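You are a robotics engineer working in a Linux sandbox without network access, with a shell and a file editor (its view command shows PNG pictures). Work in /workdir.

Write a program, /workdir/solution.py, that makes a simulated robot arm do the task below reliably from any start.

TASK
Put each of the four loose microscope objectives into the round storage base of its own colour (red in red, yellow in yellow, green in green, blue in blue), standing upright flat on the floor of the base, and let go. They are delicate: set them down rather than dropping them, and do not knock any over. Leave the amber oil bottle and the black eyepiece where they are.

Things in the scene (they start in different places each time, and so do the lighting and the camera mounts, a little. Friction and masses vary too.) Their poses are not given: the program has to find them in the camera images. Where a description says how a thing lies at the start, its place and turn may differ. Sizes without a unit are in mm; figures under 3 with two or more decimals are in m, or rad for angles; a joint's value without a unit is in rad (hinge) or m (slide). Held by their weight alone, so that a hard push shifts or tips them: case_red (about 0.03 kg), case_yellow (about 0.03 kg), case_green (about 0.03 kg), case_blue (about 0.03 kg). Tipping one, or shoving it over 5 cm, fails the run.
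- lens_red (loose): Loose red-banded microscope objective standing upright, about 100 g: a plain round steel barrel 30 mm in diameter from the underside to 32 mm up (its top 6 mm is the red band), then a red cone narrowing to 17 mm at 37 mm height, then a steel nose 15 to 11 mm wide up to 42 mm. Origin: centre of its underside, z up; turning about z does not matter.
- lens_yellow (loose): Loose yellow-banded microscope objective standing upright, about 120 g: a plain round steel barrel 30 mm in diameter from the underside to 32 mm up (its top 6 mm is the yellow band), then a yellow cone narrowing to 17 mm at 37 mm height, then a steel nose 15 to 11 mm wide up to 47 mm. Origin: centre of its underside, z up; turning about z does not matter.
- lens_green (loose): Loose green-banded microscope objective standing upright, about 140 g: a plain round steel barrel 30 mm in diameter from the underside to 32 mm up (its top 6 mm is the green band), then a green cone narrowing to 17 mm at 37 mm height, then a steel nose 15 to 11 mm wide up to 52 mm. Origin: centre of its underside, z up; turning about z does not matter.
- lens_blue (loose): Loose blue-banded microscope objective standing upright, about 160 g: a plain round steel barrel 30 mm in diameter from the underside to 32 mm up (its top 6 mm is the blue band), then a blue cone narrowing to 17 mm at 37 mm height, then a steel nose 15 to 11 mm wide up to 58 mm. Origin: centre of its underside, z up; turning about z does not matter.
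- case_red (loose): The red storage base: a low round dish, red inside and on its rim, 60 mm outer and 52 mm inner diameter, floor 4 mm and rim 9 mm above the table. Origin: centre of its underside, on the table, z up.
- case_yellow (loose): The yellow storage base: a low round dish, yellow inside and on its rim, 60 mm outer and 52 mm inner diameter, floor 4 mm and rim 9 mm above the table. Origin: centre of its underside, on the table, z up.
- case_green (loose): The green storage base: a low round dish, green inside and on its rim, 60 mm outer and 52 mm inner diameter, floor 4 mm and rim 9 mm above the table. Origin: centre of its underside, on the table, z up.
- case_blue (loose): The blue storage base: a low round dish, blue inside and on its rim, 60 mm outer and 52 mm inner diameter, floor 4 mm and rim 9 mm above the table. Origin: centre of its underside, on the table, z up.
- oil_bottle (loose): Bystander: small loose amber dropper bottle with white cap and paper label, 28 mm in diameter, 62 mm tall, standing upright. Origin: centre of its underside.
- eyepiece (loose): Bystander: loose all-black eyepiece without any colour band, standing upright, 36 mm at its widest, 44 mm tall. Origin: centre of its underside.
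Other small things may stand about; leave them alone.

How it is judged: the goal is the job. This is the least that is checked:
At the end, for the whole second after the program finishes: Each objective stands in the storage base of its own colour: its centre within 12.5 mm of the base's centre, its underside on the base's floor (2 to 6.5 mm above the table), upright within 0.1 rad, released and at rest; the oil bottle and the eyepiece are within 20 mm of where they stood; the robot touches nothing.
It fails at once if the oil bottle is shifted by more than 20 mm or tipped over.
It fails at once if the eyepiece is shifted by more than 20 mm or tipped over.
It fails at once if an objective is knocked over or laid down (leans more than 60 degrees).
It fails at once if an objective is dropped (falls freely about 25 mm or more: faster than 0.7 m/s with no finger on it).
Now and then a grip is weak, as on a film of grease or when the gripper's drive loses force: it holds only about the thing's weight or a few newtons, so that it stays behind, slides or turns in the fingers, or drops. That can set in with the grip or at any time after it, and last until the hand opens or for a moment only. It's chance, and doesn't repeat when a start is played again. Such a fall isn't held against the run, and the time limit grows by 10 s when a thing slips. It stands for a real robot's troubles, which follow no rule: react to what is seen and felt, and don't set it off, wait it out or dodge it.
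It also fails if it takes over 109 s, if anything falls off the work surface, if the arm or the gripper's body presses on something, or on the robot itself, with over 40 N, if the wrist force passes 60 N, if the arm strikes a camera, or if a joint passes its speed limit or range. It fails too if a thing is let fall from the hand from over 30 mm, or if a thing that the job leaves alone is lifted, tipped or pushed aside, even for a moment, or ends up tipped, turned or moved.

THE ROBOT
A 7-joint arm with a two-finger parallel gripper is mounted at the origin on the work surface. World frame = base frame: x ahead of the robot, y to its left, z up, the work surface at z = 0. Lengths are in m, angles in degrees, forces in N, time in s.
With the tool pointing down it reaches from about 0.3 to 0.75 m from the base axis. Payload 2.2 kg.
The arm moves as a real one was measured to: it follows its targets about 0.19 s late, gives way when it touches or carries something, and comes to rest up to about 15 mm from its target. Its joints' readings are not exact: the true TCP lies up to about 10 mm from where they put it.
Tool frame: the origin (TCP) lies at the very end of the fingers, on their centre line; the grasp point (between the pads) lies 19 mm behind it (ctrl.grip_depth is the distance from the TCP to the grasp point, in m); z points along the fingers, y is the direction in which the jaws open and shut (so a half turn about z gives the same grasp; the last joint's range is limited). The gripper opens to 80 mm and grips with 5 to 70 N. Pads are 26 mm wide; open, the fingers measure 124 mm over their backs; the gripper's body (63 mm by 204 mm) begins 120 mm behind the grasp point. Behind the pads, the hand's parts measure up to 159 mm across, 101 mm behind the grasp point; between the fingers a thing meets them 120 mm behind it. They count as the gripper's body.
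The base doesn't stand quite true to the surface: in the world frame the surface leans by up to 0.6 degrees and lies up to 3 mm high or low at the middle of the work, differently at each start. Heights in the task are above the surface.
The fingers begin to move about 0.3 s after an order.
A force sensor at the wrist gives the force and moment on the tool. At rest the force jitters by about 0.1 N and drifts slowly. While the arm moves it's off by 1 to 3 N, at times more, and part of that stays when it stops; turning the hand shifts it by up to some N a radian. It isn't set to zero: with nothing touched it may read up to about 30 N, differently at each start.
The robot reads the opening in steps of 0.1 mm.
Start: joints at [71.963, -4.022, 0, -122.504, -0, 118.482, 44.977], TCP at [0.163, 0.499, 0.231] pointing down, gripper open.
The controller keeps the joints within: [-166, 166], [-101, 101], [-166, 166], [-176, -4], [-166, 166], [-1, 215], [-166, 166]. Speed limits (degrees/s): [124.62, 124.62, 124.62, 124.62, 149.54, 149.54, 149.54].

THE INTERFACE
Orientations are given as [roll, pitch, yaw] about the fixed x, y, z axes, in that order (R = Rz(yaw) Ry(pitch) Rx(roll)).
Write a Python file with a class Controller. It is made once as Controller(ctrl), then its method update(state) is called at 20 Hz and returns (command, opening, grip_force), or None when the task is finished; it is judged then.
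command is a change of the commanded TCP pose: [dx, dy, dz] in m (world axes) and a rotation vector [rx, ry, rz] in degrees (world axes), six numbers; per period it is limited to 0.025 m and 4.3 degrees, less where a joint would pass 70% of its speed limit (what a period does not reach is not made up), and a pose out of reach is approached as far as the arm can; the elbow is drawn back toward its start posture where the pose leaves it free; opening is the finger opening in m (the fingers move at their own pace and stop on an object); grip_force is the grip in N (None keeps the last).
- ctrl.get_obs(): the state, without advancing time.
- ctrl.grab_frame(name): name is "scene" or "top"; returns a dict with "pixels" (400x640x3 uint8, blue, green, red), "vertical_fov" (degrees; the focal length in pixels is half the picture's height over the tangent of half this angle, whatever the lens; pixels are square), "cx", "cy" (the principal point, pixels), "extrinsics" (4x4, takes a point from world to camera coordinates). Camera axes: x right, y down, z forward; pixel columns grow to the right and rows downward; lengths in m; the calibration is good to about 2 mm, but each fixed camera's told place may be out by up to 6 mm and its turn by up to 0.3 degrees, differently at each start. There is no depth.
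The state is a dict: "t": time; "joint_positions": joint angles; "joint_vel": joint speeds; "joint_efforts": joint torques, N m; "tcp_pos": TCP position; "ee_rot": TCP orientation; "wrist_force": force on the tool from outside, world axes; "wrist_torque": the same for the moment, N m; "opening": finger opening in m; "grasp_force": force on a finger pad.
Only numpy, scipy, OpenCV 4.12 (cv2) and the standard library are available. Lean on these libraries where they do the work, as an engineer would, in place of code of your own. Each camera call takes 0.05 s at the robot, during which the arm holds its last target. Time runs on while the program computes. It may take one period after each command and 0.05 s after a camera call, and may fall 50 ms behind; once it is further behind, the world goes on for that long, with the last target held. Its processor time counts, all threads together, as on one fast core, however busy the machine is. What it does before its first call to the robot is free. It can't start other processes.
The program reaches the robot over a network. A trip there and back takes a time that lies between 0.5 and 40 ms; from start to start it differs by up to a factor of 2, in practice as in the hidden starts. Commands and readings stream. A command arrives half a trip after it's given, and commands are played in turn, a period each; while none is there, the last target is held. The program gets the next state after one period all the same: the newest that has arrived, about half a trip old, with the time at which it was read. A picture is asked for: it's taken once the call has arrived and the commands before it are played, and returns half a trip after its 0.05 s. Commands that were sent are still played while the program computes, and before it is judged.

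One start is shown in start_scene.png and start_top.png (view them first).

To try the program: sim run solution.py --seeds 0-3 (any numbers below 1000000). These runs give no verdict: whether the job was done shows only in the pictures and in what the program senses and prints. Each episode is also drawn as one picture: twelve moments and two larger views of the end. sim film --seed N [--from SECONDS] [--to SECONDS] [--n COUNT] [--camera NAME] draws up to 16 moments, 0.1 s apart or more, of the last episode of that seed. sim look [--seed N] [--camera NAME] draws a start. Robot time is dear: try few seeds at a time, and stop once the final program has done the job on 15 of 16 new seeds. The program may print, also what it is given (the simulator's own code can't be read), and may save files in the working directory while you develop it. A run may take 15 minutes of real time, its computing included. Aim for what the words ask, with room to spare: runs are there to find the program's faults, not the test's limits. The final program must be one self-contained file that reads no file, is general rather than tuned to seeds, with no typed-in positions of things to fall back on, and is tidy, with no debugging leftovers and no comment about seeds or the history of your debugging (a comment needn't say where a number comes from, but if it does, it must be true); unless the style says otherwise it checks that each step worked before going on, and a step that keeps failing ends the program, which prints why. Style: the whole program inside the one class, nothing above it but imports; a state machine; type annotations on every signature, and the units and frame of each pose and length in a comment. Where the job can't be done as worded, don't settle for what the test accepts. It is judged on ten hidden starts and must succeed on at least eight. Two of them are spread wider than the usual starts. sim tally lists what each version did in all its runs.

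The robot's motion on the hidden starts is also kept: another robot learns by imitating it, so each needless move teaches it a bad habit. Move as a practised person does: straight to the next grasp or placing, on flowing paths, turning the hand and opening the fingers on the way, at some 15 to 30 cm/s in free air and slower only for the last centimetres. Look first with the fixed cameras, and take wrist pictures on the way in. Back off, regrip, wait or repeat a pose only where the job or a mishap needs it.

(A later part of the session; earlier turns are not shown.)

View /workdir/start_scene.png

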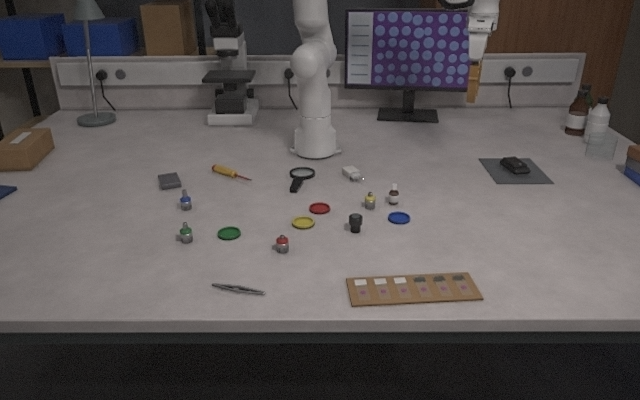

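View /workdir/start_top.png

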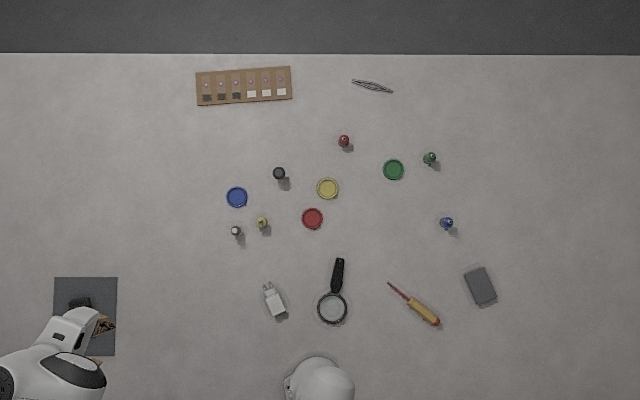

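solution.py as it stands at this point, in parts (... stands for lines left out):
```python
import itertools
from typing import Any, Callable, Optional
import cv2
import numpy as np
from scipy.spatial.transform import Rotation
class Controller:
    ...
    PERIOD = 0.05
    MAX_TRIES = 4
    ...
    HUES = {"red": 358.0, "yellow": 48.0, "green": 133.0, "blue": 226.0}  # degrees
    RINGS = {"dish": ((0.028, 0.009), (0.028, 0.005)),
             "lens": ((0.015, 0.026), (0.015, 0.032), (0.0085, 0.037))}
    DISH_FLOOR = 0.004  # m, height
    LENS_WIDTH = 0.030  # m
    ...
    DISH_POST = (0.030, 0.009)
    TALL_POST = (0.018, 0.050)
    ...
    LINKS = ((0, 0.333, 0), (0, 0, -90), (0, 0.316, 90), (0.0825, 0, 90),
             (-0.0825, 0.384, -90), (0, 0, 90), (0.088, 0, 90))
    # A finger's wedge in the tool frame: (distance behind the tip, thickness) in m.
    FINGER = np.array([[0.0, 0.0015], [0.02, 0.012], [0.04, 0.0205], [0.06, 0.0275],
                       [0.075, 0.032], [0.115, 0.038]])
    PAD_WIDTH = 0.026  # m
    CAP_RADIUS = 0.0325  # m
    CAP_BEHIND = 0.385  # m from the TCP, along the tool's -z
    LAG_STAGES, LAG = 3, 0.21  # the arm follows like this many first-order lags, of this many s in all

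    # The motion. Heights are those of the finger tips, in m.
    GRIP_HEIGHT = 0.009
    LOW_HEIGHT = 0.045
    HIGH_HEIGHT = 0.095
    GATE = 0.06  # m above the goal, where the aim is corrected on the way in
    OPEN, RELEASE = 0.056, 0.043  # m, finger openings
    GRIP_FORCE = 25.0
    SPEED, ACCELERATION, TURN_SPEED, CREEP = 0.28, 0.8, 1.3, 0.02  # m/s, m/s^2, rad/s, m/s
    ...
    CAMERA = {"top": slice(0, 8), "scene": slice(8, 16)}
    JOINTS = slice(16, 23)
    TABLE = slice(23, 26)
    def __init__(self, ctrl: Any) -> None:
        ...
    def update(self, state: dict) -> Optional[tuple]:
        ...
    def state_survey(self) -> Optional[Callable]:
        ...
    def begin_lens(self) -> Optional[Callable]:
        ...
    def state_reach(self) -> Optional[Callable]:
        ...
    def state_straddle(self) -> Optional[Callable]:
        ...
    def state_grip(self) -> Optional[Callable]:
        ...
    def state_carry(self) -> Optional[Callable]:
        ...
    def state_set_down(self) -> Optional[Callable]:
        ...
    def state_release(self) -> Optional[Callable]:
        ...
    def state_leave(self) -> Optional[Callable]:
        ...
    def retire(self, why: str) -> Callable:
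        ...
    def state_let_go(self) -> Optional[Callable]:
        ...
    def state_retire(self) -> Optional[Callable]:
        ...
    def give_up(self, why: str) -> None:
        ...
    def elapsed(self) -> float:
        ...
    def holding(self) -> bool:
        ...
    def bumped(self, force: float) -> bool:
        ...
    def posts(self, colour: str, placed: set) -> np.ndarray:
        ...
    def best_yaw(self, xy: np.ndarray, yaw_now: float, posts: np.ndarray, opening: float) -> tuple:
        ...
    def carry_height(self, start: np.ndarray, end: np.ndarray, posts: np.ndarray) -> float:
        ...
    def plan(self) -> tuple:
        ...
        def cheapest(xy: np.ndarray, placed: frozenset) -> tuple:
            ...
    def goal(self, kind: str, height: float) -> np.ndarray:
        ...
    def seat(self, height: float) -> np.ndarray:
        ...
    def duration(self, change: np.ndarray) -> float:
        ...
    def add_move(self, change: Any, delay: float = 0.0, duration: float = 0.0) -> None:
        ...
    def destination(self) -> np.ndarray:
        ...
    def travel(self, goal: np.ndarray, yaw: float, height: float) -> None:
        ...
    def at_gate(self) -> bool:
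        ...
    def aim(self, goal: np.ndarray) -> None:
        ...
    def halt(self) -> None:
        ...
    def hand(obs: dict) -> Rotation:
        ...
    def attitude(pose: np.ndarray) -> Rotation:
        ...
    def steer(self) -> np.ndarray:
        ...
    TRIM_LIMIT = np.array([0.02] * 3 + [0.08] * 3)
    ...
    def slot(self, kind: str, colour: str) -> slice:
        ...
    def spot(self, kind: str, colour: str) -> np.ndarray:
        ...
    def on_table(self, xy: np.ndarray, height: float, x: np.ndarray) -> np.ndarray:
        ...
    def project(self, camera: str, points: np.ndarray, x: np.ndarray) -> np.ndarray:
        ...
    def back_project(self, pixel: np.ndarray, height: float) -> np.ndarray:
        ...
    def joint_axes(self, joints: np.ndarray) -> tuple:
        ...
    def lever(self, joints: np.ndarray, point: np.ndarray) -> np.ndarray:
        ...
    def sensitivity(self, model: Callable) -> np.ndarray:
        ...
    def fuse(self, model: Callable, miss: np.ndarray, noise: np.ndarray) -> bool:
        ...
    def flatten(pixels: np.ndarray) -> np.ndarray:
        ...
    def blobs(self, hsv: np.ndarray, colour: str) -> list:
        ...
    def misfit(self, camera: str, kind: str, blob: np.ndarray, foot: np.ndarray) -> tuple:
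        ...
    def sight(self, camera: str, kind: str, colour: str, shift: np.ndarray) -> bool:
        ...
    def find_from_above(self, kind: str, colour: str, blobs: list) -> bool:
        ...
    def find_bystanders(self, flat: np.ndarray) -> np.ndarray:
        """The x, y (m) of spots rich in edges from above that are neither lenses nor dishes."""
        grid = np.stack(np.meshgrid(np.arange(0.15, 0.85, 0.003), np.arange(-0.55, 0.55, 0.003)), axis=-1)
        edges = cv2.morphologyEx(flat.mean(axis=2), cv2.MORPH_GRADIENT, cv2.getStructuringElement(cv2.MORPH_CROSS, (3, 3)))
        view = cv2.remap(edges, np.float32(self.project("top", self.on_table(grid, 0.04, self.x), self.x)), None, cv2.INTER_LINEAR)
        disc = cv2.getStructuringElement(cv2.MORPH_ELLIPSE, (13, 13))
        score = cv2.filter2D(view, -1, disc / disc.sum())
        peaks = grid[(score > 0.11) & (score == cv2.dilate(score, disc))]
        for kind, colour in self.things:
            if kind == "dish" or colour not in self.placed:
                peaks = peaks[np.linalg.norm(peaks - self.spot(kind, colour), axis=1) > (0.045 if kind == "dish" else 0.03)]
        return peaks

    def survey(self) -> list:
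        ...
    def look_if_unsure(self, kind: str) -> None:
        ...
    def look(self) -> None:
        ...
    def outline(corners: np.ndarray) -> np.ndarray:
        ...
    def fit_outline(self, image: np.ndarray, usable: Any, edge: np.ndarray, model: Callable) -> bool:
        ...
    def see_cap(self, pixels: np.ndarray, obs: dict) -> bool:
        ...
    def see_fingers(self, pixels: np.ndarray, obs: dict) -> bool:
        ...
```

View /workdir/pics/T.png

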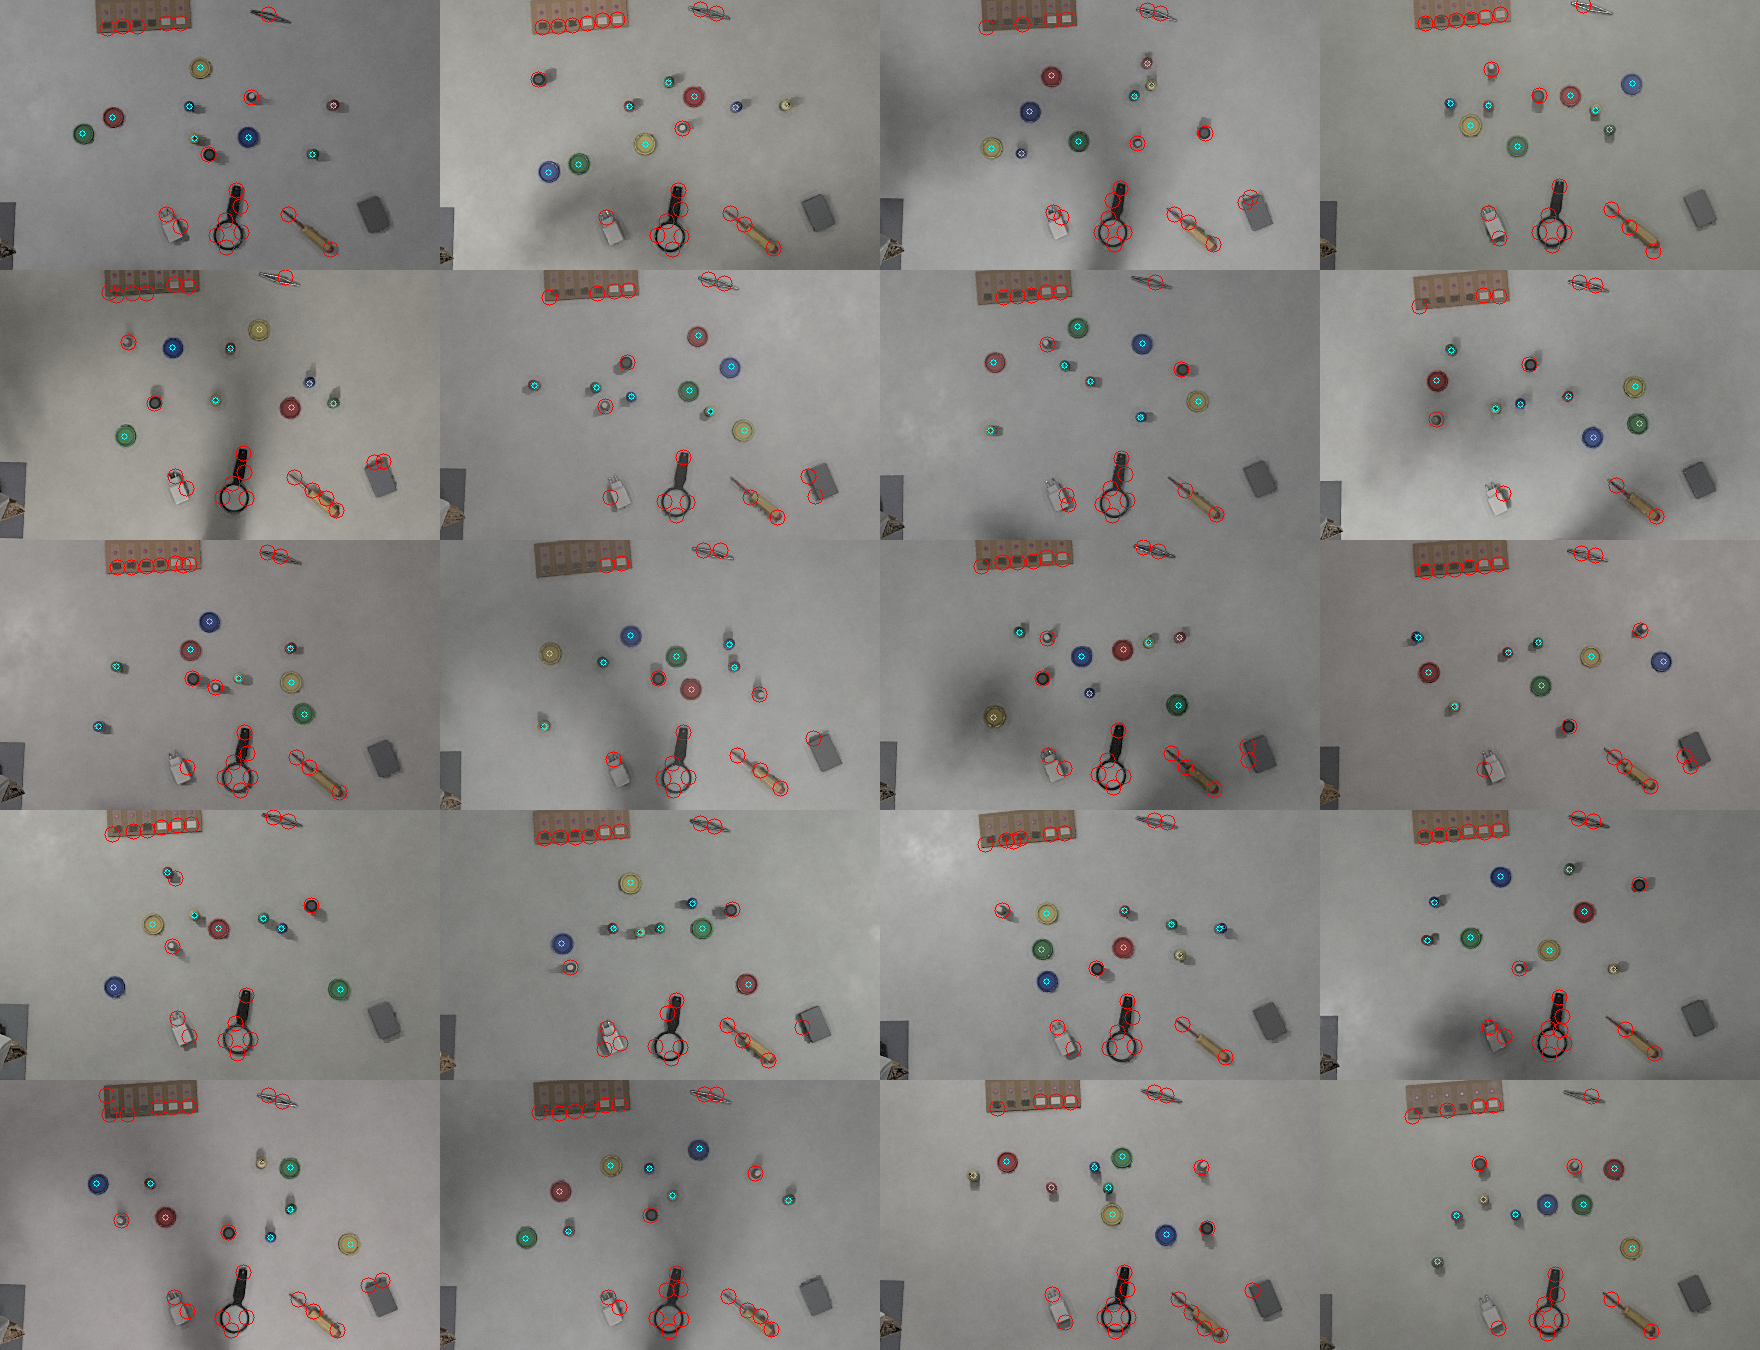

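```bash
cd /workdir; sed -i 's/LAG_STAGES, LAG = 3, 0.21/LAG_STAGES, LAG = 4, 0.25/; s/(0.045 if kind == "dish" else 0.03)/(0.045 if kind == "dish" else 0.04)/' solution.py
cat > wrap.txt <<'E'

import pickle, time
Base = Controller
class Tap:
    def __init__(s, c): s.c = c; s.pics = []; s.grip_depth=c.grip_depth
    def get_obs(s): return s.c.get_obs()
    def grab_frame(s, n):
        a = s.c.get_obs(); f = s.c.grab_frame(n); s.pics.append((n, f, a, s.c.get_obs())); return f
class Controller(Base):
    def __init__(s, ctrl):
        super().__init__(Tap(ctrl)); s.log = []; s.fl = []; s.over = False; s.hs=[]
    def see_cap(s, p, o):
        s.hs.append(('top', p, o, s.x.copy(), s.cov.copy())); r = super().see_cap(p, o); return r
    def see_fingers(s, p, o):
        s.hs.append(('scene', p, o, s.x.copy(), s.cov.copy())); r = super().see_fingers(p, o); return r
    def fuse(s, m, miss, noise):
        ok = super().fuse(m, miss, noise); s.fl.append((s.obs['t'], ok, miss)); return ok
    def update(s, st):
        if not s.over:
            name = s.state.__name__
            out = super().update(st)
            s.log.append((st, name, s.pose.copy(), s.trim.copy(), s.opening, s.colour, s.x.copy()))
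            if out is not None: return out
            s.over = True; s.tend = st['t']
            if PARK: s.travel(np.r_[.3,.42,.2], s.pose[3]*0+.6, .12)
        s.obs = st
        if PARK and s.moves: return s.steer(), s.opening, 20
        offs = {}
        if PARK:
            f = s.ctrl.grab_frame('top'); fl = s.flatten(f['pixels']); hsv = cv2.cvtColor(fl, cv2.COLOR_BGR2HSV); ch = hsv[..., 1] * hsv[..., 2]
            for c in s.HUES:
                d = s.spot('dish', c); u = s.project('top', s.on_table(d, .009, s.x), s.x); yy, xx = np.mgrid[:400, :640]
                m = (np.hypot(xx - u[0], yy - u[1]) < 7.5); w = m * np.clip(.55 * np.percentile(ch[m], 40) - ch, 0, 1)
                if w.sum() > 0:
                    h = {'red': .040, 'yellow': .043, 'green': .046, 'blue': .049}[c]
                    offs[c] = ((s.back_project(np.array([(w * xx).sum(), (w * yy).sum()]) / w.sum(), h) - d) * 1000).round(1).tolist()
        print('end', round(s.tend, 1), 'tries', list(s.tries.values()), 'rejected', sum(not f[1] for f in s.fl), offs)
        name = f"/workdir/runs/{int(time.time())%100000}_{int(abs(s.frames['top']['extrinsics'][0,3])*1e6)}.pkl"; print(name)
        pickle.dump(dict(log=s.log, fl=s.fl, pics=s.ctrl.pics, hs=s.hs, x=s.x, frames=s.frames), open(name, 'wb'))
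E
mkdir -p runs; cat > dev.sh <<'E'
(cat solution.py wrap.txt; echo "PARK=${2:-1}") > dev.py; sim run dev.py --seeds $1
E
bash dev.sh 0,7
```

```text
seed 0: ran (50.97 s, 0.32 s of it while the program computed)
  peaks (forces smoothed over 0.04 s; joint_speed as a share of its limit): {'wrist_N': 7.42, 'joint_speed': 0.31}
  printed:
    blue: the lens slipped; looking again
    end 47.8 tries [1, 1, 1, 2] rejected 0 {'blue': [13.7, -11.9]}
    /workdir/runs/26279_5317.pkl
seed 7: ran (35.32 s, 0.3 s of it while the program computed)
  peaks (forces smoothed over 0.04 s; joint_speed as a share of its limit): {'wrist_N': 7.36, 'joint_speed': 0.32}
  printed:
    end 29.9 tries [1, 1, 1, 1] rejected 0 {}
    /workdir/runs/26262_9868.pkl
seed 0 drawn, picture: /workdir/pics/film_23_0.png
seed 7 drawn, picture: /workdir/pics/film_23_7.png
2 run
```

View /workdir/pics/film_23_0.png

```bash
cd /workdir; cat > sh.py <<'E'
import pickle,sys,numpy as np
np.set_printoptions(linewidth=220,suppress=True,precision=1)
d=pickle.load(open(sys.argv[1],'rb'));a,b=map(float,sys.argv[2:4]);k=int(sys.argv[4]) if sys.argv[4:] else 1
f0=d['log'][0][0]['wrist_force']
for s,n,p,tr,op,c,x in d['log'][::k]:
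    if a<=s['t']<=b:print(f"{s['t']:.2f} {c[:1]} {n[6:]:9}",p[:3]*1000,round(np.degrees(p[3])),(s['tcp_pos']-p[:3])*1000,'tr',tr[:3]*1000,'F',s['wrist_force']-f0,f"{s['opening']*1000:.1f} {op*1000:.0f} g{s['grasp_force']:.1f}")
print([(round(t,1),ok,m.round(1).tolist()) for t,ok,m in d['fl'] if t>.1 and a<=t<=b])
E
python3 sh.py runs/26279_5317.pkl 1.5 9; python3 sh.py runs/26279_5317.pkl 0 50 1000
```

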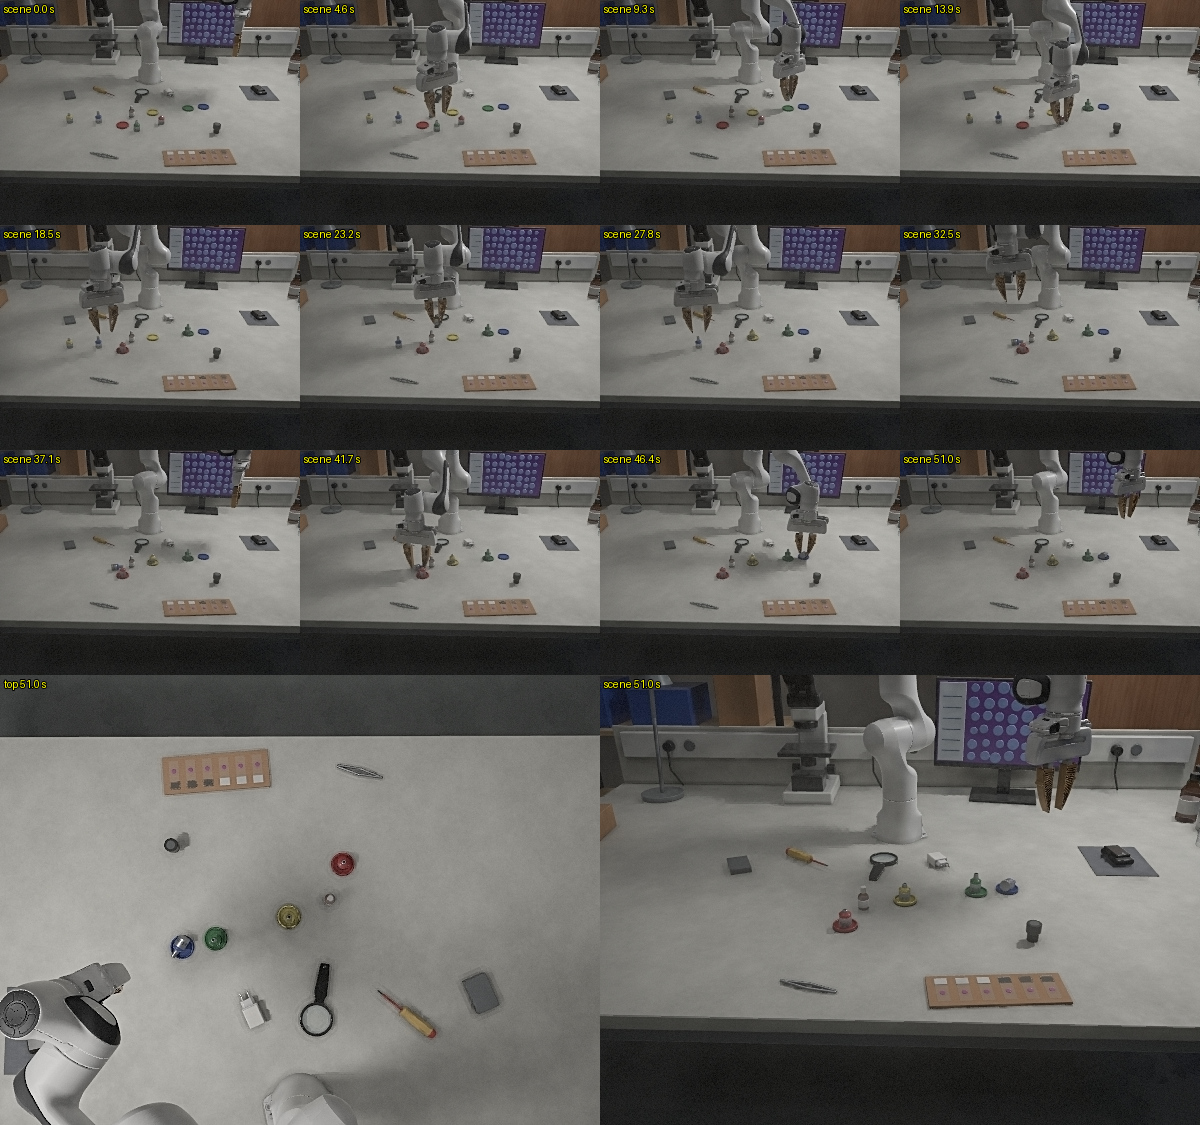

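```text
1.54 g reach     [277.8 371.1 199.3] 65 [-35.3  45.6  10.9] tr [-0.3 -2.   2.2] F [-0.9  1.7 -0. ] 55.9 56 g0.0
1.59 g reach     [285.9 362.1 197. ] 64 [-36.2  46.5  11.4] tr [-0.3 -2.   2.2] F [-0.7  1.6  0.8] 55.9 56 g0.0
1.64 g reach     [294.1 352.9 194.7] 64 [-37.   47.3  11.9] tr [-0.4 -2.   2.2] F [0.6 0.5 2.6] 55.9 56 g0.0
1.69 g reach     [302.4 343.6 192.3] 63 [-37.7  48.1  12.2] tr [-0.4 -2.1  2.2] F [-0.1 -0.4 -0.7] 55.9 56 g0.0
1.74 g reach     [310.9 334.1 189.9] 63 [-38.5  48.7  12.5] tr [-0.5 -2.1  2.2] F [0.4 0.8 0.1] 55.9 56 g0.0
1.79 g reach     [319.5 324.5 187.5] 62 [-39.1  49.3  12.8] tr [-0.5 -2.1  2.1] F [-1.7  0.8 -0.7] 55.9 56 g0.0
1.84 g reach     [328.2 314.8 185. ] 62 [-39.8  49.7  13. ] tr [-0.6 -2.   2.1] F [ 0.5  0.2 -0.4] 55.9 56 g0.0
1.89 g reach     [337.  304.9 182.6] 61 [-40.4  50.2  13.2] tr [-0.6 -2.   2.1] F [1.7 0.3 0.4] 55.9 56 g0.0
1.94 g reach     [345.9 295.  180. ] 61 [-41.   50.5  13.4] tr [-0.7 -2.   2.1] F [ 2.  -0.1 -0.6] 55.9 56 g0.0
1.99 g reach     [354.9 285.  177.5] 60 [-41.6  50.8  13.5] tr [-0.7 -2.   2.1] F [0.4 0.8 0.2] 55.9 56 g0.0
2.04 g reach     [363.9 274.9 174.9] 59 [-42.1  51.1  13.7] tr [-0.8 -2.   2. ] F [ 1.7  0.7 -0.5] 55.9 56 g0.0
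2.09 g reach     [373.  264.7 172.4] 59 [-42.7  51.2  13.8] tr [-0.8 -2.   2. ] F [ 0.1  0.5 -0.1] 55.9 56 g0.0
2.14 g reach     [382.1 254.5 169.8] 58 [-43.2  51.3  14. ] tr [-0.8 -2.   2. ] F [-1.5  1.6  0.2] 55.9 56 g0.0
2.19 g reach     [391.2 244.3 167.2] 58 [-44.   51.3  14.5] tr [-0.9 -1.9  1.9] F [-1.   0.4 -0.4] 55.9 56 g0.0
2.24 g reach     [400.4 234.  164.6] 57 [-44.9  51.1  15.2] tr [-0.9 -1.9  1.8] F [ 0.7 -0.9  0.2] 55.9 56 g0.0
2.29 g reach     [409.6 223.8 162. ] 57 [-45.8  50.9  16.1] tr [-0.9 -1.9  1.7] F [1.4 1.  0.7] 55.9 56 g0.0
2.34 g reach     [418.7 213.5 159.4] 56 [-46.7  50.7  17.1] tr [-1.  -1.8  1.4] F [ 0.7  1.4 -0.1] 55.9 56 g0.0
2.39 g reach     [427.9 203.3 156.8] 55 [-47.6  50.6  18.1] tr [-1.  -1.8  1.1] F [-0.8 -1.1 -0.7] 55.9 56 g0.0
2.44 g reach     [437.  193.1 154.3] 55 [-48.3  50.3  18.8] tr [-1.  -1.8  0.7] F [ 0.2  1.7 -1.3] 55.9 56 g0.0
2.49 g reach     [446.1 183.  151.7] 54 [-49.   50.   19.1] tr [-1.  -1.7  0.3] F [-1.5  0.3 -0.6] 55.9 56 g0.0
2.54 g reach     [455.1 172.9 149.1] 54 [-49.9  49.4  18.8] tr [-1.  -1.7 -0.1] F [-2.4 -0.3  0.8] 55.9 56 g0.0
2.59 g reach     [464.  162.9 146.6] 53 [-50.9  48.5  18.1] tr [-1.  -1.6 -0.4] F [-1.4 -0.5  0.3] 55.9 56 g0.0
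2.64 g reach     [472.9 153.  144.1] 53 [-51.8  47.4  17.3] tr [-0.9 -1.6 -0.7] F [ 0.  -0.3 -0.5] 55.9 56 g0.0
2.69 g reach     [481.7 143.2 141.6] 52 [-52.4  46.2  16.6] tr [-0.9 -1.5 -0.9] F [-0.9 -0.1 -0.5] 55.9 56 g0.0
2.74 g reach     [490.3 133.5 139.2] 52 [-52.7  44.9  16.1] tr [-0.9 -1.5 -1.2] F [ 0.9  2.  -2.6] 55.9 56 g0.0
2.79 g reach     [498.9 123.9 136.7] 51 [-52.8  43.7  15.8] tr [-0.8 -1.4 -1.3] F [ 0.8  0.3 -1.8] 55.9 56 g0.0
2.84 g reach     [507.3 114.5 134.3] 50 [-52.9  42.9  15.6] tr [-0.8 -1.3 -1.5] F [-0.2 -0.5  0.3] 55.9 56 g0.0
2.89 g reach     [515.6 105.2 132. ] 50 [-52.8  42.3  15.5] tr [-0.7 -1.2 -1.7] F [ 0.1 -1.9  1. ] 55.9 56 g0.0
2.94 g reach     [523.8  96.1 129.7] 49 [-52.6  41.8  15.4] tr [-0.7 -1.2 -1.9] F [ 1.5  1.1 -0.4] 55.9 56 g0.0
2.99 g reach     [531.7  87.2 127.4] 49 [-52.3  41.4  15.3] tr [-0.6 -1.1 -2.1] F [-0.1 -2.4  0.4] 55.9 56 g0.0
3.04 g reach     [539.5  78.4 125.2] 48 [-51.9  40.8  15.2] tr [-0.5 -1.  -2.4] F [-0.1 -0.2  1.7] 55.9 56 g0.0
3.09 g reach     [547.2  69.9 123.1] 48 [-51.3  40.3  15.1] tr [-0.5 -0.9 -2.6] F [0.6 2.5 0.7] 55.9 56 g0.0
3.14 g reach     [554.6  61.6 121. ] 48 [-50.7  39.6  14.8] tr [-0.4 -0.9 -2.8] F [ 0.1 -0.   0.2] 55.9 56 g0.0
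3.19 g reach     [561.8  53.5 118.9] 47 [-50.   38.9  14.5] tr [-0.3 -0.8 -3.1] F [-0.1 -1.3  0.9] 55.9 56 g0.0
3.24 g reach     [568.8  45.7 116.9] 47 [-49.2  38.1  14.2] tr [-0.2 -0.7 -3.3] F [ 1.1 -0.9  0.6] 55.9 56 g0.0
3.29 g reach     [575.6  38.2 115. ] 46 [-48.2  37.1  13.7] tr [-0.1 -0.6 -3.5] F [ 0.8 -0.4 -0.5] 55.9 56 g0.0
3.34 g reach     [582.1  30.9 113.2] 46 [-46.9  35.9  13.3] tr [-0.  -0.6 -3.8] F [ 0.6 -1.6 -0.9] 55.9 56 g0.0
3.39 g reach     [588.3  23.9 111.4] 45 [-45.5  34.4  12.7] tr [ 0.  -0.5 -4. ] F [-0.9 -0.7  0.6] 55.9 56 g0.0
3.44 g reach     [594.3  17.2 109.7] 45 [-43.9  32.6  12.1] tr [ 0.1 -0.4 -4.2] F [-0.1 -0.3  1.3] 55.9 56 g0.0
3.49 g reach     [600.   10.8 108.1] 45 [-42.1  30.9  11.5] tr [ 0.2 -0.3 -4.3] F [ 0.7  1.  -1.1] 55.9 56 g0.0
3.54 g reach     [605.4   4.7 106.6] 44 [-40.2  29.   10.7] tr [ 0.4 -0.2 -4.4] F [ 1.2 -0.7 -2.5] 55.9 56 g0.0
3.59 g reach     [610.6  -1.  105.1] 44 [-38.2  27.3  10. ] tr [ 0.5 -0.  -4.5] F [-0.3  0.3 -0. ] 55.9 56 g0.0
3.64 g reach     [615.4  -6.3 103.8] 44 [-36.   25.6   9.1] tr [ 0.5  0.1 -4.6] F [-1.1 -0.5 -2.2] 55.9 56 g0.0
3.69 g reach     [619.8 -11.3 102.5] 43 [-33.8  23.9   8.2] tr [ 0.6  0.3 -4.6] F [ 0.1 -1.3  0.3] 55.9 56 g0.0
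3.74 g reach     [624.  -16.  101.3] 43 [-31.4  22.2   7.2] tr [ 0.7  0.4 -4.6] F [ 0.1 -1.  -0.5] 55.9 56 g0.0
3.79 g reach     [627.7 -20.2 100.3] 43 [-28.8  20.4   6.3] tr [ 0.8  0.6 -4.5] F [ 0.4 -1.3  0.4] 56.1 56 g0.0
3.84 g reach     [631.1 -24.   99.3] 43 [-26.2  18.6   5.3] tr [ 0.9  0.8 -4.3] F [1.4 0.2 0.6] 56.1 56 g0.0
3.89 g reach     [634.2 -27.4  98.4] 43 [-23.6  16.7   4.3] tr [ 0.9  1.  -4.1] F [ 1.  -0.2 -1.2] 56.1 56 g0.0
3.94 g reach     [636.8 -30.4  97.7] 42 [-21.3  14.7   3.3] tr [ 1.   1.2 -3.9] F [-0.3  0.6 -1.5] 56.1 56 g0.0
3.99 g reach     [639.1 -32.9  97.1] 42 [-19.1  12.7   2.3] tr [ 1.1  1.5 -3.6] F [0.  0.9 0.6] 56.1 56 g0.0
4.04 g reach     [640.9 -34.9  96.5] 42 [-16.8  10.7   1.6] tr [ 1.1  1.8 -3.2] F [ 0.2 -0.3  0.7] 56.1 56 g0.0
4.09 g reach     [642.3 -36.5  95.3] 42 [-14.5   8.5   1.6] tr [ 1.2  2.1 -2.9] F [ 0.6 -0.9  0.2] 56.1 56 g0.0
4.14 g reach     [643.3 -37.6  93.3] 42 [-12.1   6.4   2.7] tr [ 1.2  2.5 -2.5] F [ 0.6 -1.9 -0.7] 56.1 56 g0.0
4.19 g reach     [643.9 -38.2  90.6] 42 [-9.7  4.2  4.6] tr [ 1.2  2.9 -2.2] F [ 1.1 -1.3 -0. ] 56.1 56 g0.0
4.24 g reach     [644.  -38.3  87.3] 42 [-7.1  2.1  7.3] tr [ 1.3  3.4 -1.9] F [ 0.8 -0.9  0.6] 56.1 56 g0.0
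4.29 g reach     [644.  -38.8  83.4] 42 [-4.8  1.  10.6] tr [ 1.   4.1 -1.6] F [ 0.2 -0.2  0.1] 56.1 56 g0.0
4.49 g straddle  [644.  -40.1  78.8] 42 [0.2 0.3 9.5] tr [ 0.9  4.4 -1.4] F [ 0.5  0.4 -0.4] 56.1 56 g0.0
4.54 g straddle  [644.1 -41.7  73.7] 42 [ 0.5  2.  13.1] tr [ 0.8  4.6 -1.3] F [ 0.7  0.3 -0.4] 56.1 56 g0.0
4.59 g straddle  [644.1 -43.4  68.2] 42 [ 0.5  3.9 17.3] tr [ 0.7  4.7 -1.1] F [ 0.6 -0.2 -0.3] 55.9 56 g0.0
4.64 g straddle  [644.1 -44.6  62.6] 42 [ 0.4  5.6 21.4] tr [ 0.6  4.8 -1.1] F [0.8 0.1 0.3] 55.9 56 g0.0
4.69 g straddle  [644.1 -45.1  56.8] 42 [-0.1  6.4 25.1] tr [ 0.6  4.7 -1.1] F [-0.3 -0.7  0.8] 55.9 56 g0.0
4.74 g straddle  [644.1 -45.1  51.1] 42 [-1.   6.4 27.9] tr [ 0.7  4.5 -1.1] F [ 0.5 -0.5  0.9] 55.9 56 g0.0
4.79 g straddle  [644.1 -45.1  45.4] 42 [-2.3  5.9 30. ] tr [ 0.9  4.2 -1.2] F [-0.  -0.1  0. ] 55.9 56 g0.0
4.84 g straddle  [644.1 -45.1  39.8] 42 [-3.9  5.  31.3] tr [ 1.4  3.9 -1.2] F [ 0.2 -0.4  0.2] 55.9 56 g0.0
4.89 g straddle  [644.1 -45.1  34.3] 42 [-5.5  3.9 31.8] tr [ 2.1  3.6 -1.3] F [ 0.4 -0.5  0.9] 55.9 56 g0.0
4.94 g straddle  [644.1 -45.1  29.2] 42 [-6.5  2.7 31.6] tr [ 2.9  3.4 -1.4] F [1.1 0.1 1. ] 55.9 56 g0.0
4.99 g straddle  [644.1 -45.1  24.4] 42 [-6.9  1.8 30.7] tr [ 3.7  3.3 -1.4] F [ 1.4 -0.3  0.3] 55.9 56 g0.0
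5.04 g straddle  [644.1 -45.1  20.1] 42 [-6.7  1.1 29.2] tr [ 4.6  3.2 -1.5] F [ 0.  -0.9 -0.6] 55.9 56 g0.0
5.09 g straddle  [644.1 -45.1  16.3] 42 [-6.3  0.5 27. ] tr [ 5.4  3.2 -1.5] F [-0.5 -0.1 -1.3] 55.9 56 g0.0
5.14 g straddle  [644.1 -45.1  13.2] 42 [-5.6  0.3 24.2] tr [ 6.   3.2 -1.5] F [-2.  -1.2 -2.7] 55.9 56 g0.0
5.19 g straddle  [644.1 -45.1  10.8] 42 [-4.8  0.2 21. ] tr [ 6.7  3.1 -1.5] F [-0.5 -2.  -0.6] 55.9 56 g0.0
5.24 g straddle  [644.1 -45.1   9.3] 42 [-4.   0.2 17.2] tr [ 7.2  3.1 -1.5] F [ 0.8 -1.4  0.1] 55.9 56 g0.0
5.29 g straddle  [644.1 -45.1   8.6] 42 [-3.2  0.4 13. ] tr [ 7.6  3.1 -1.4] F [ 0.9 -0.9 -0.9] 55.9 56 g0.0
5.34 g straddle  [644.1 -45.1   8.6] 42 [-2.5  0.6  8.7] tr [ 7.9  3.  -1.2] F [ 0.2  0.1 -0.4] 55.9 56 g0.0
5.39 g straddle  [644.1 -45.1   8.6] 42 [-1.8  0.9  5.1] tr [ 8.1  2.9 -1. ] F [-0.3  0.8 -1.1] 55.9 56 g0.0
5.44 g straddle  [644.1 -45.1   8.6] 42 [-1.2  1.2  2.3] tr [ 8.2  2.7 -0.7] F [-0.  -0.2 -0.2] 55.9 0 g0.0
5.49 g grip      [644.1 -45.1   8.6] 42 [-0.6  1.5  0.3] tr [ 8.3  2.5 -0.4] F [-0.  -0.5 -0. ] 55.9 0 g0.0
5.54 g grip      [644.1 -45.1   8.6] 42 [ 0.   1.6 -0.8] tr [ 8.3  2.3 -0. ] F [ 0.2 -0.1 -0.1] 55.9 0 g0.0
5.59 g grip      [644.1 -45.1   8.6] 42 [ 0.6  1.9 -1.1] tr [8.2 2.1 0.3] F [-0.3  0.2 -0.2] 55.9 0 g0.0
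5.64 g grip      [644.1 -45.1   8.6] 42 [ 1.2  2.1 -1. ] tr [8.1 1.8 0.5] F [-0.4 -0.1 -0.2] 55.9 0 g0.0
5.69 g grip      [644.1 -45.1   8.6] 42 [ 2.   2.3 -0.7] tr [7.8 1.5 0.6] F [ 0.4 -0.1  0.5] 55.9 0 g0.0
5.74 g grip      [644.1 -45.1   8.6] 42 [ 2.6  2.4 -0.4] tr [7.5 1.2 0.7] F [ 0.6 -0.5  0.5] 55.9 0 g0.0
5.79 g grip      [644.1 -45.1   8.6] 42 [ 3.2  2.5 -0.2] tr [7.1 0.9 0.7] F [ 0.4 -0.6  0.4] 55.3 0 g0.0
5.84 g grip      [644.1 -45.1   8.6] 42 [ 3.6  2.6 -0. ] tr [6.7 0.6 0.7] F [ 0.5 -0.2 -0.2] 52.0 0 g0.0
5.89 g grip      [644.1 -45.1   8.6] 42 [ 3.8  2.7 -0. ] tr [6.2 0.3 0.7] F [ 0.3 -0.2  0.1] 47.5 0 g0.0
5.94 g grip      [644.1 -45.1   8.6] 42 [ 3.9  2.6 -0.1] tr [ 5.7 -0.1  0.7] F [ 0.5 -0.  -0.1] 42.8 0 g0.0
5.99 g grip      [644.1 -45.1   8.6] 42 [ 3.9  2.4 -0.2] tr [ 5.2 -0.4  0.8] F [0.6 0.3 0.1] 37.8 0 g0.0
6.04 g grip      [644.1 -45.1   8.6] 42 [ 4.   2.  -0.2] tr [ 4.7 -0.6  0.8] F [ 0.6 -0.2  0.1] 32.9 0 g0.0
6.09 g grip      [644.1 -45.1   8.6] 42 [ 3.9  1.6 -0.3] tr [ 4.2 -0.8  0.8] F [-0.   0.5  0.4] 27.9 0 g11.8
6.14 g grip      [644.1 -45.1   9.6] 42 [ 4.   1.5 -1.2] tr [ 3.2 -1.2  0.9] F [-0.2  0.7  1.8] 27.4 0 g25.0
6.33 g carry     [644.1 -45.1  12.3] 42 [ 3.9  1.4 -4. ] tr [ 2.8 -1.3  0.9] F [0.1 0.4 1.5] 27.4 0 g25.0
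6.38 g carry     [644.1 -45.1  16.5] 42 [ 4.   1.4 -8.2] tr [ 2.3 -1.5  1. ] F [0.2 0.5 1.3] 27.4 0 g25.0
6.43 g carry     [644.1 -45.1  22. ] 42 [  4.    1.4 -13.7] tr [ 1.8 -1.7  1. ] F [0.3 0.6 0.6] 27.4 0 g25.0
6.48 g carry     [644.1 -45.1  28.5] 42 [  3.9   1.2 -20.1] tr [ 1.3 -1.8  1.1] F [ 0.1  0.3 -0.6] 27.4 0 g25.0
6.53 g carry     [644.1 -45.1  35.7] 42 [  4.    0.8 -27.2] tr [ 0.8 -1.9  1.3] F [-0.3 -0.3 -1.9] 27.4 0 g25.0
6.58 g carry     [644.1 -45.1  43.5] 42 [  4.1   0.2 -34.5] tr [ 0.3 -1.9  1.5] F [-0.4 -0.3 -2.5] 27.4 0 g25.0
6.63 g carry     [644.1 -45.1  51.6] 42 [  4.8  -0.5 -41.1] tr [-0.3 -1.9  1.7] F [-0.3 -0.  -2.8] 27.4 0 g25.0
6.68 g carry     [643.8 -44.7  59.7] 42 [  6.4  -1.6 -46.5] tr [-1.1 -1.7  2. ] F [ 1.4 -0.2 -2. ] 27.4 0 g25.0
6.73 g carry     [642.4 -43.3  67.6] 42 [  9.3  -3.6 -50.1] tr [-2.  -1.5  2.2] F [ 0.  -0.7 -2.5] 27.4 0 g25.0
6.78 g carry     [640.2 -40.8  75.1] 42 [ 12.3  -6.4 -51.9] tr [-3.1 -1.3  2.5] F [-0.1 -0.9 -3.1] 27.4 0 g25.0
6.83 g carry     [637.1 -37.4  81.8] 42 [ 15.6  -9.8 -51.7] tr [-4.  -1.   2.7] F [ 1.2 -1.1 -1.9] 27.4 0 g25.0
6.88 g carry     [633.3 -33.1  87.6] 42 [ 19.3 -13.7 -49.3] tr [-4.8 -0.8  3. ] F [ 1.4 -0.3 -0.2] 27.4 0 g25.0
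6.93 g carry     [628.6 -27.9  92.2] 42 [ 23.3 -18.1 -45. ] tr [-5.4 -0.6  3.2] F [ 0.2 -0.2 -0.8] 27.4 0 g25.0
6.98 g carry     [623.3 -22.1  95.3] 42 [ 27.8 -22.6 -38.9] tr [-5.9 -0.5  3.4] F [ 1.  -0.5 -0.9] 27.4 0 g25.0
7.03 g carry     [617.4 -15.5  96.8] 42 [ 32.5 -27.  -31.3] tr [-6.3 -0.4  3.6] F [ 1.8 -2.  -0.6] 27.4 0 g25.0
7.08 g carry     [610.8  -8.2  96.8] 42 [ 37.  -31.1 -22.9] tr [-6.6 -0.3  3.8] F [ 1.  -0.4 -0.2] 27.4 0 g25.0
7.13 g carry     [603.8  -0.4  96.8] 42 [ 41.2 -34.9 -15.6] tr [-6.8 -0.3  3.9] F [-0. -0.  1.] 27.4 0 g25.0
7.18 g carry     [596.2   8.   96.8] 42 [ 44.9 -38.4  -9.8] tr [-7.1 -0.2  3.9] F [0.2 0.2 0.5] 27.4 0 g25.0
7.23 g carry     [588.3  16.8  96.8] 42 [ 48.1 -41.5  -5.6] tr [-7.3 -0.2  3.9] F [ 1.   1.  -0.9] 27.4 0 g25.0
7.28 g carry     [579.9  26.   96.8] 42 [ 50.1 -44.1  -3.1] tr [-7.4 -0.2  3.8] F [ 1.1 -1.1 -1.4] 27.4 0 g25.0
7.33 g carry     [571.3  35.6  96.8] 42 [ 51.  -46.1  -2. ] tr [-7.5 -0.2  3.8] F [ 1.6 -1.5 -1.1] 27.4 0 g25.0
7.38 g carry     [562.4  45.4  96.8] 42 [ 51.2 -47.5  -1.9] tr [-7.6 -0.2  3.9] F [ 0.2  0.1 -0.6] 27.4 0 g25.0
7.43 g carry     [553.3  55.5  96.8] 42 [ 50.9 -48.5  -2.4] tr [-7.7 -0.2  4.1] F [-0.4  1.1 -1.5] 27.4 0 g25.0
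7.48 g carry     [544.1  65.7  96.8] 42 [ 50.9 -49.2  -3.1] tr [-7.7 -0.2  4.4] F [ 0.1  0.7 -1.8] 27.4 0 g25.0
7.53 g carry     [534.8  76.1  96.8] 42 [ 51.1 -49.6  -3.8] tr [-7.7 -0.2  4.9] F [ 0.7  0.9 -2.1] 27.4 0 g25.0
7.58 g carry     [525.4  86.5  96.8] 42 [ 51.5 -49.7  -4.5] tr [-7.8 -0.3  5.4] F [ 2.  -0.1 -3. ] 27.4 0 g25.0
7.63 g carry     [516.   96.8  96.8] 42 [ 51.8 -49.5  -4.9] tr [-7.8 -0.3  6. ] F [-0.4 -0.1 -2.7] 27.4 0 g25.0
7.68 g carry     [506.7 107.1  96.8] 42 [ 51.7 -49.2  -5.2] tr [-7.8 -0.3  6.7] F [-1.8 -0.2 -1.5] 27.4 0 g25.0
7.73 g carry     [497.6 117.3  96.8] 42 [ 51.3 -48.6  -5.1] tr [-7.8 -0.4  7.3] F [-0.5  1.6 -1.6] 27.4 0 g25.0
7.78 g carry     [488.6 127.3  96.8] 42 [ 50.6 -47.8  -4.8] tr [-7.8 -0.4  7.9] F [ 1.1  1.4 -2.1] 27.4 0 g25.0
7.83 g carry     [479.8 137.   96.8] 42 [ 49.5 -46.7  -4.2] tr [-7.8 -0.5  8.4] F [ 0.8  1.2 -1.8] 27.4 0 g25.0
7.88 g carry     [471.3 146.4  96.8] 42 [ 48.1 -45.4  -3.5] tr [-7.8 -0.6  8.9] F [0.6 1.7 0. ] 27.4 0 g25.0
7.93 g carry     [463.2 155.4  96.8] 42 [ 46.4 -43.8  -2.5] tr [-7.8 -0.6  9.2] F [-0.4  3.2 -0.1] 27.4 0 g25.0
7.98 g carry     [455.4 164.   96.8] 42 [ 44.3 -42.   -1.6] tr [-7.8 -0.7  9.4] F [-2.1 -0.6 -1.6] 27.4 0 g25.0
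8.03 g carry     [448.1 172.1  96.8] 42 [ 41.8 -40.   -0.7] tr [-7.8 -0.8  9.5] F [-0.  -0.8 -2.6] 27.4 0 g25.0
8.08 g carry     [441.3 179.6  96.8] 42 [ 39.1 -37.8   0.2] tr [-7.7 -0.9  9.4] F [ 0.1  1.4 -1. ] 27.4 0 g25.0
8.13 g carry     [435.1 186.5  96.8] 42 [ 36.2 -35.5   1. ] tr [-7.7 -1.   9.3] F [-1.  -0.4 -1.6] 27.4 0 g25.0
8.18 g carry     [429.5 192.8  96.8] 42 [ 33.  -32.9   1.6] tr [-7.6 -1.1  9.1] F [-0.6  1.7 -1.4] 27.4 0 g25.0
8.23 g carry     [424.5 198.3  96.8] 42 [ 29.5 -30.2   2.1] tr [-7.6 -1.2  8.9] F [-0.5  0.6 -0.3] 27.4 0 g25.0
8.28 g carry     [420.2 203.   96.8] 42 [ 25.8 -27.3   2.5] tr [-7.5 -1.3  8.5] F [ 0.9  0.5 -2.2] 27.4 0 g25.0
8.33 g carry     [416.8 206.9  96.6] 42 [ 21.9 -24.1   2.9] tr [-7.4 -1.4  8.2] F [ 0.1 -1.9 -0.5] 27.4 0 g25.0
8.38 g carry     [414.1 209.8  95.5] 42 [ 17.8 -20.7   4.1] tr [-7.2 -1.6  7.9] F [-1.  -0.4 -0.4] 27.4 0 g25.0
8.43 g carry     [412.3 211.8  93.5] 42 [ 13.5 -17.1   6. ] tr [-7.  -1.7  7.5] F [-1.5 -0.6 -1.5] 27.4 0 g25.0
8.48 g carry     [411.5 212.7  90.8] 42 [  9.  -13.1   8.6] tr [-6.7 -1.9  7.2] F [-0.8 -0.1 -0.6] 27.4 0 g25.0
8.53 g carry     [411.4 212.8  87.4] 42 [ 4.5 -9.1 11.8] tr [-6.3 -2.1  6.9] F [-0.4  1.3 -2.3] 27.4 0 g25.0
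8.58 g carry     [411.6 213.   83.5] 42 [ 0.7 -6.  15.2] tr [-4.6 -2.5  6.2] F [-0.3  0.6 -2.4] 27.4 0 g25.0
8.78 g set_down  [411.9 213.5  79.1] 42 [-6.5 -2.1 13.6] tr [-3.7 -2.5  5.9] F [ 1.1  0.3 -2.1] 27.4 0 g25.0
8.83 g set_down  [412.4 214.1  74.4] 42 [-7.8 -3.2 17.2] tr [-2.8 -2.4  5.7] F [-0.1  0.  -2.5] 27.4 0 g25.0
8.88 g set_down  [412.9 214.7  69.4] 42 [-8.5 -4.  21.5] tr [-1.9 -2.2  5.4] F [-0.1  0.  -2. ] 27.4 0 g25.0
8.93 g set_down  [413.3 215.2  64.1] 42 [-8.4 -4.2 25.9] tr [-1.  -1.9  5.1] F [-1.  -0.  -0.9] 27.4 0 g25.0
8.98 g set_down  [413.4 215.4  58.7] 42 [-7.6 -4.1 29.9] tr [-0.3 -1.7  4.8] F [-0.2 -0.6 -0.3] 27.4 0 g25.0
[(4.4, True, [0.1, -0.1]), (4.4, True, [3.4, -0.4]), (6.3, True, [0.2, 0.0]), (6.3, True, [0.2, -0.5]), (8.7, True, [0.2, 0.0]), (8.7, True, [-0.1, 0.1])]
0.00 g survey    [163.2 499.2 231.7] 72 [-0.2  0.3  0.1] tr [-0. -0. -0.] F [0. 0. 0.] 80.5 56 g0.0
[(4.4, True, [0.1, -0.1]), (4.4, True, [3.4, -0.4]), (6.3, True, [0.2, 0.0]), (6.3, True, [0.2, -0.5]), (8.7, True, [0.2, 0.0]), (8.7, True, [-0.1, 0.1]), (10.8, True, [0.4, -0.2]), (10.8, True, [-0.1, -0.4]), (14.3, True, [0.2, 0.0]), (14.3, True, [0.1, 0.0]), (17.4, True, [0.2, 0.1]), (17.4, True, [0.2, 0.0]), (21.0, True, [0.5, 0.1]), (21.0, True, [0.4, 1.0]), (25.7, True, [0.1, 0.4]), (25.7, True, [-0.1, -0.1]), (29.4, True, [0.0, 0.1]), (29.4, True, [0.2, 0.6]), (36.3, True, [0.2, -0.0]), (36.3, True, [0.0, 0.0]), (36.3, True, [0.1, -0.1]), (42.4, True, [0.0, 0.2]), (42.4, True, [-0.1, -1.9]), (47.0, True, [0.1, -0.5]), (47.0, True, [-0.1, 0.1])]
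```

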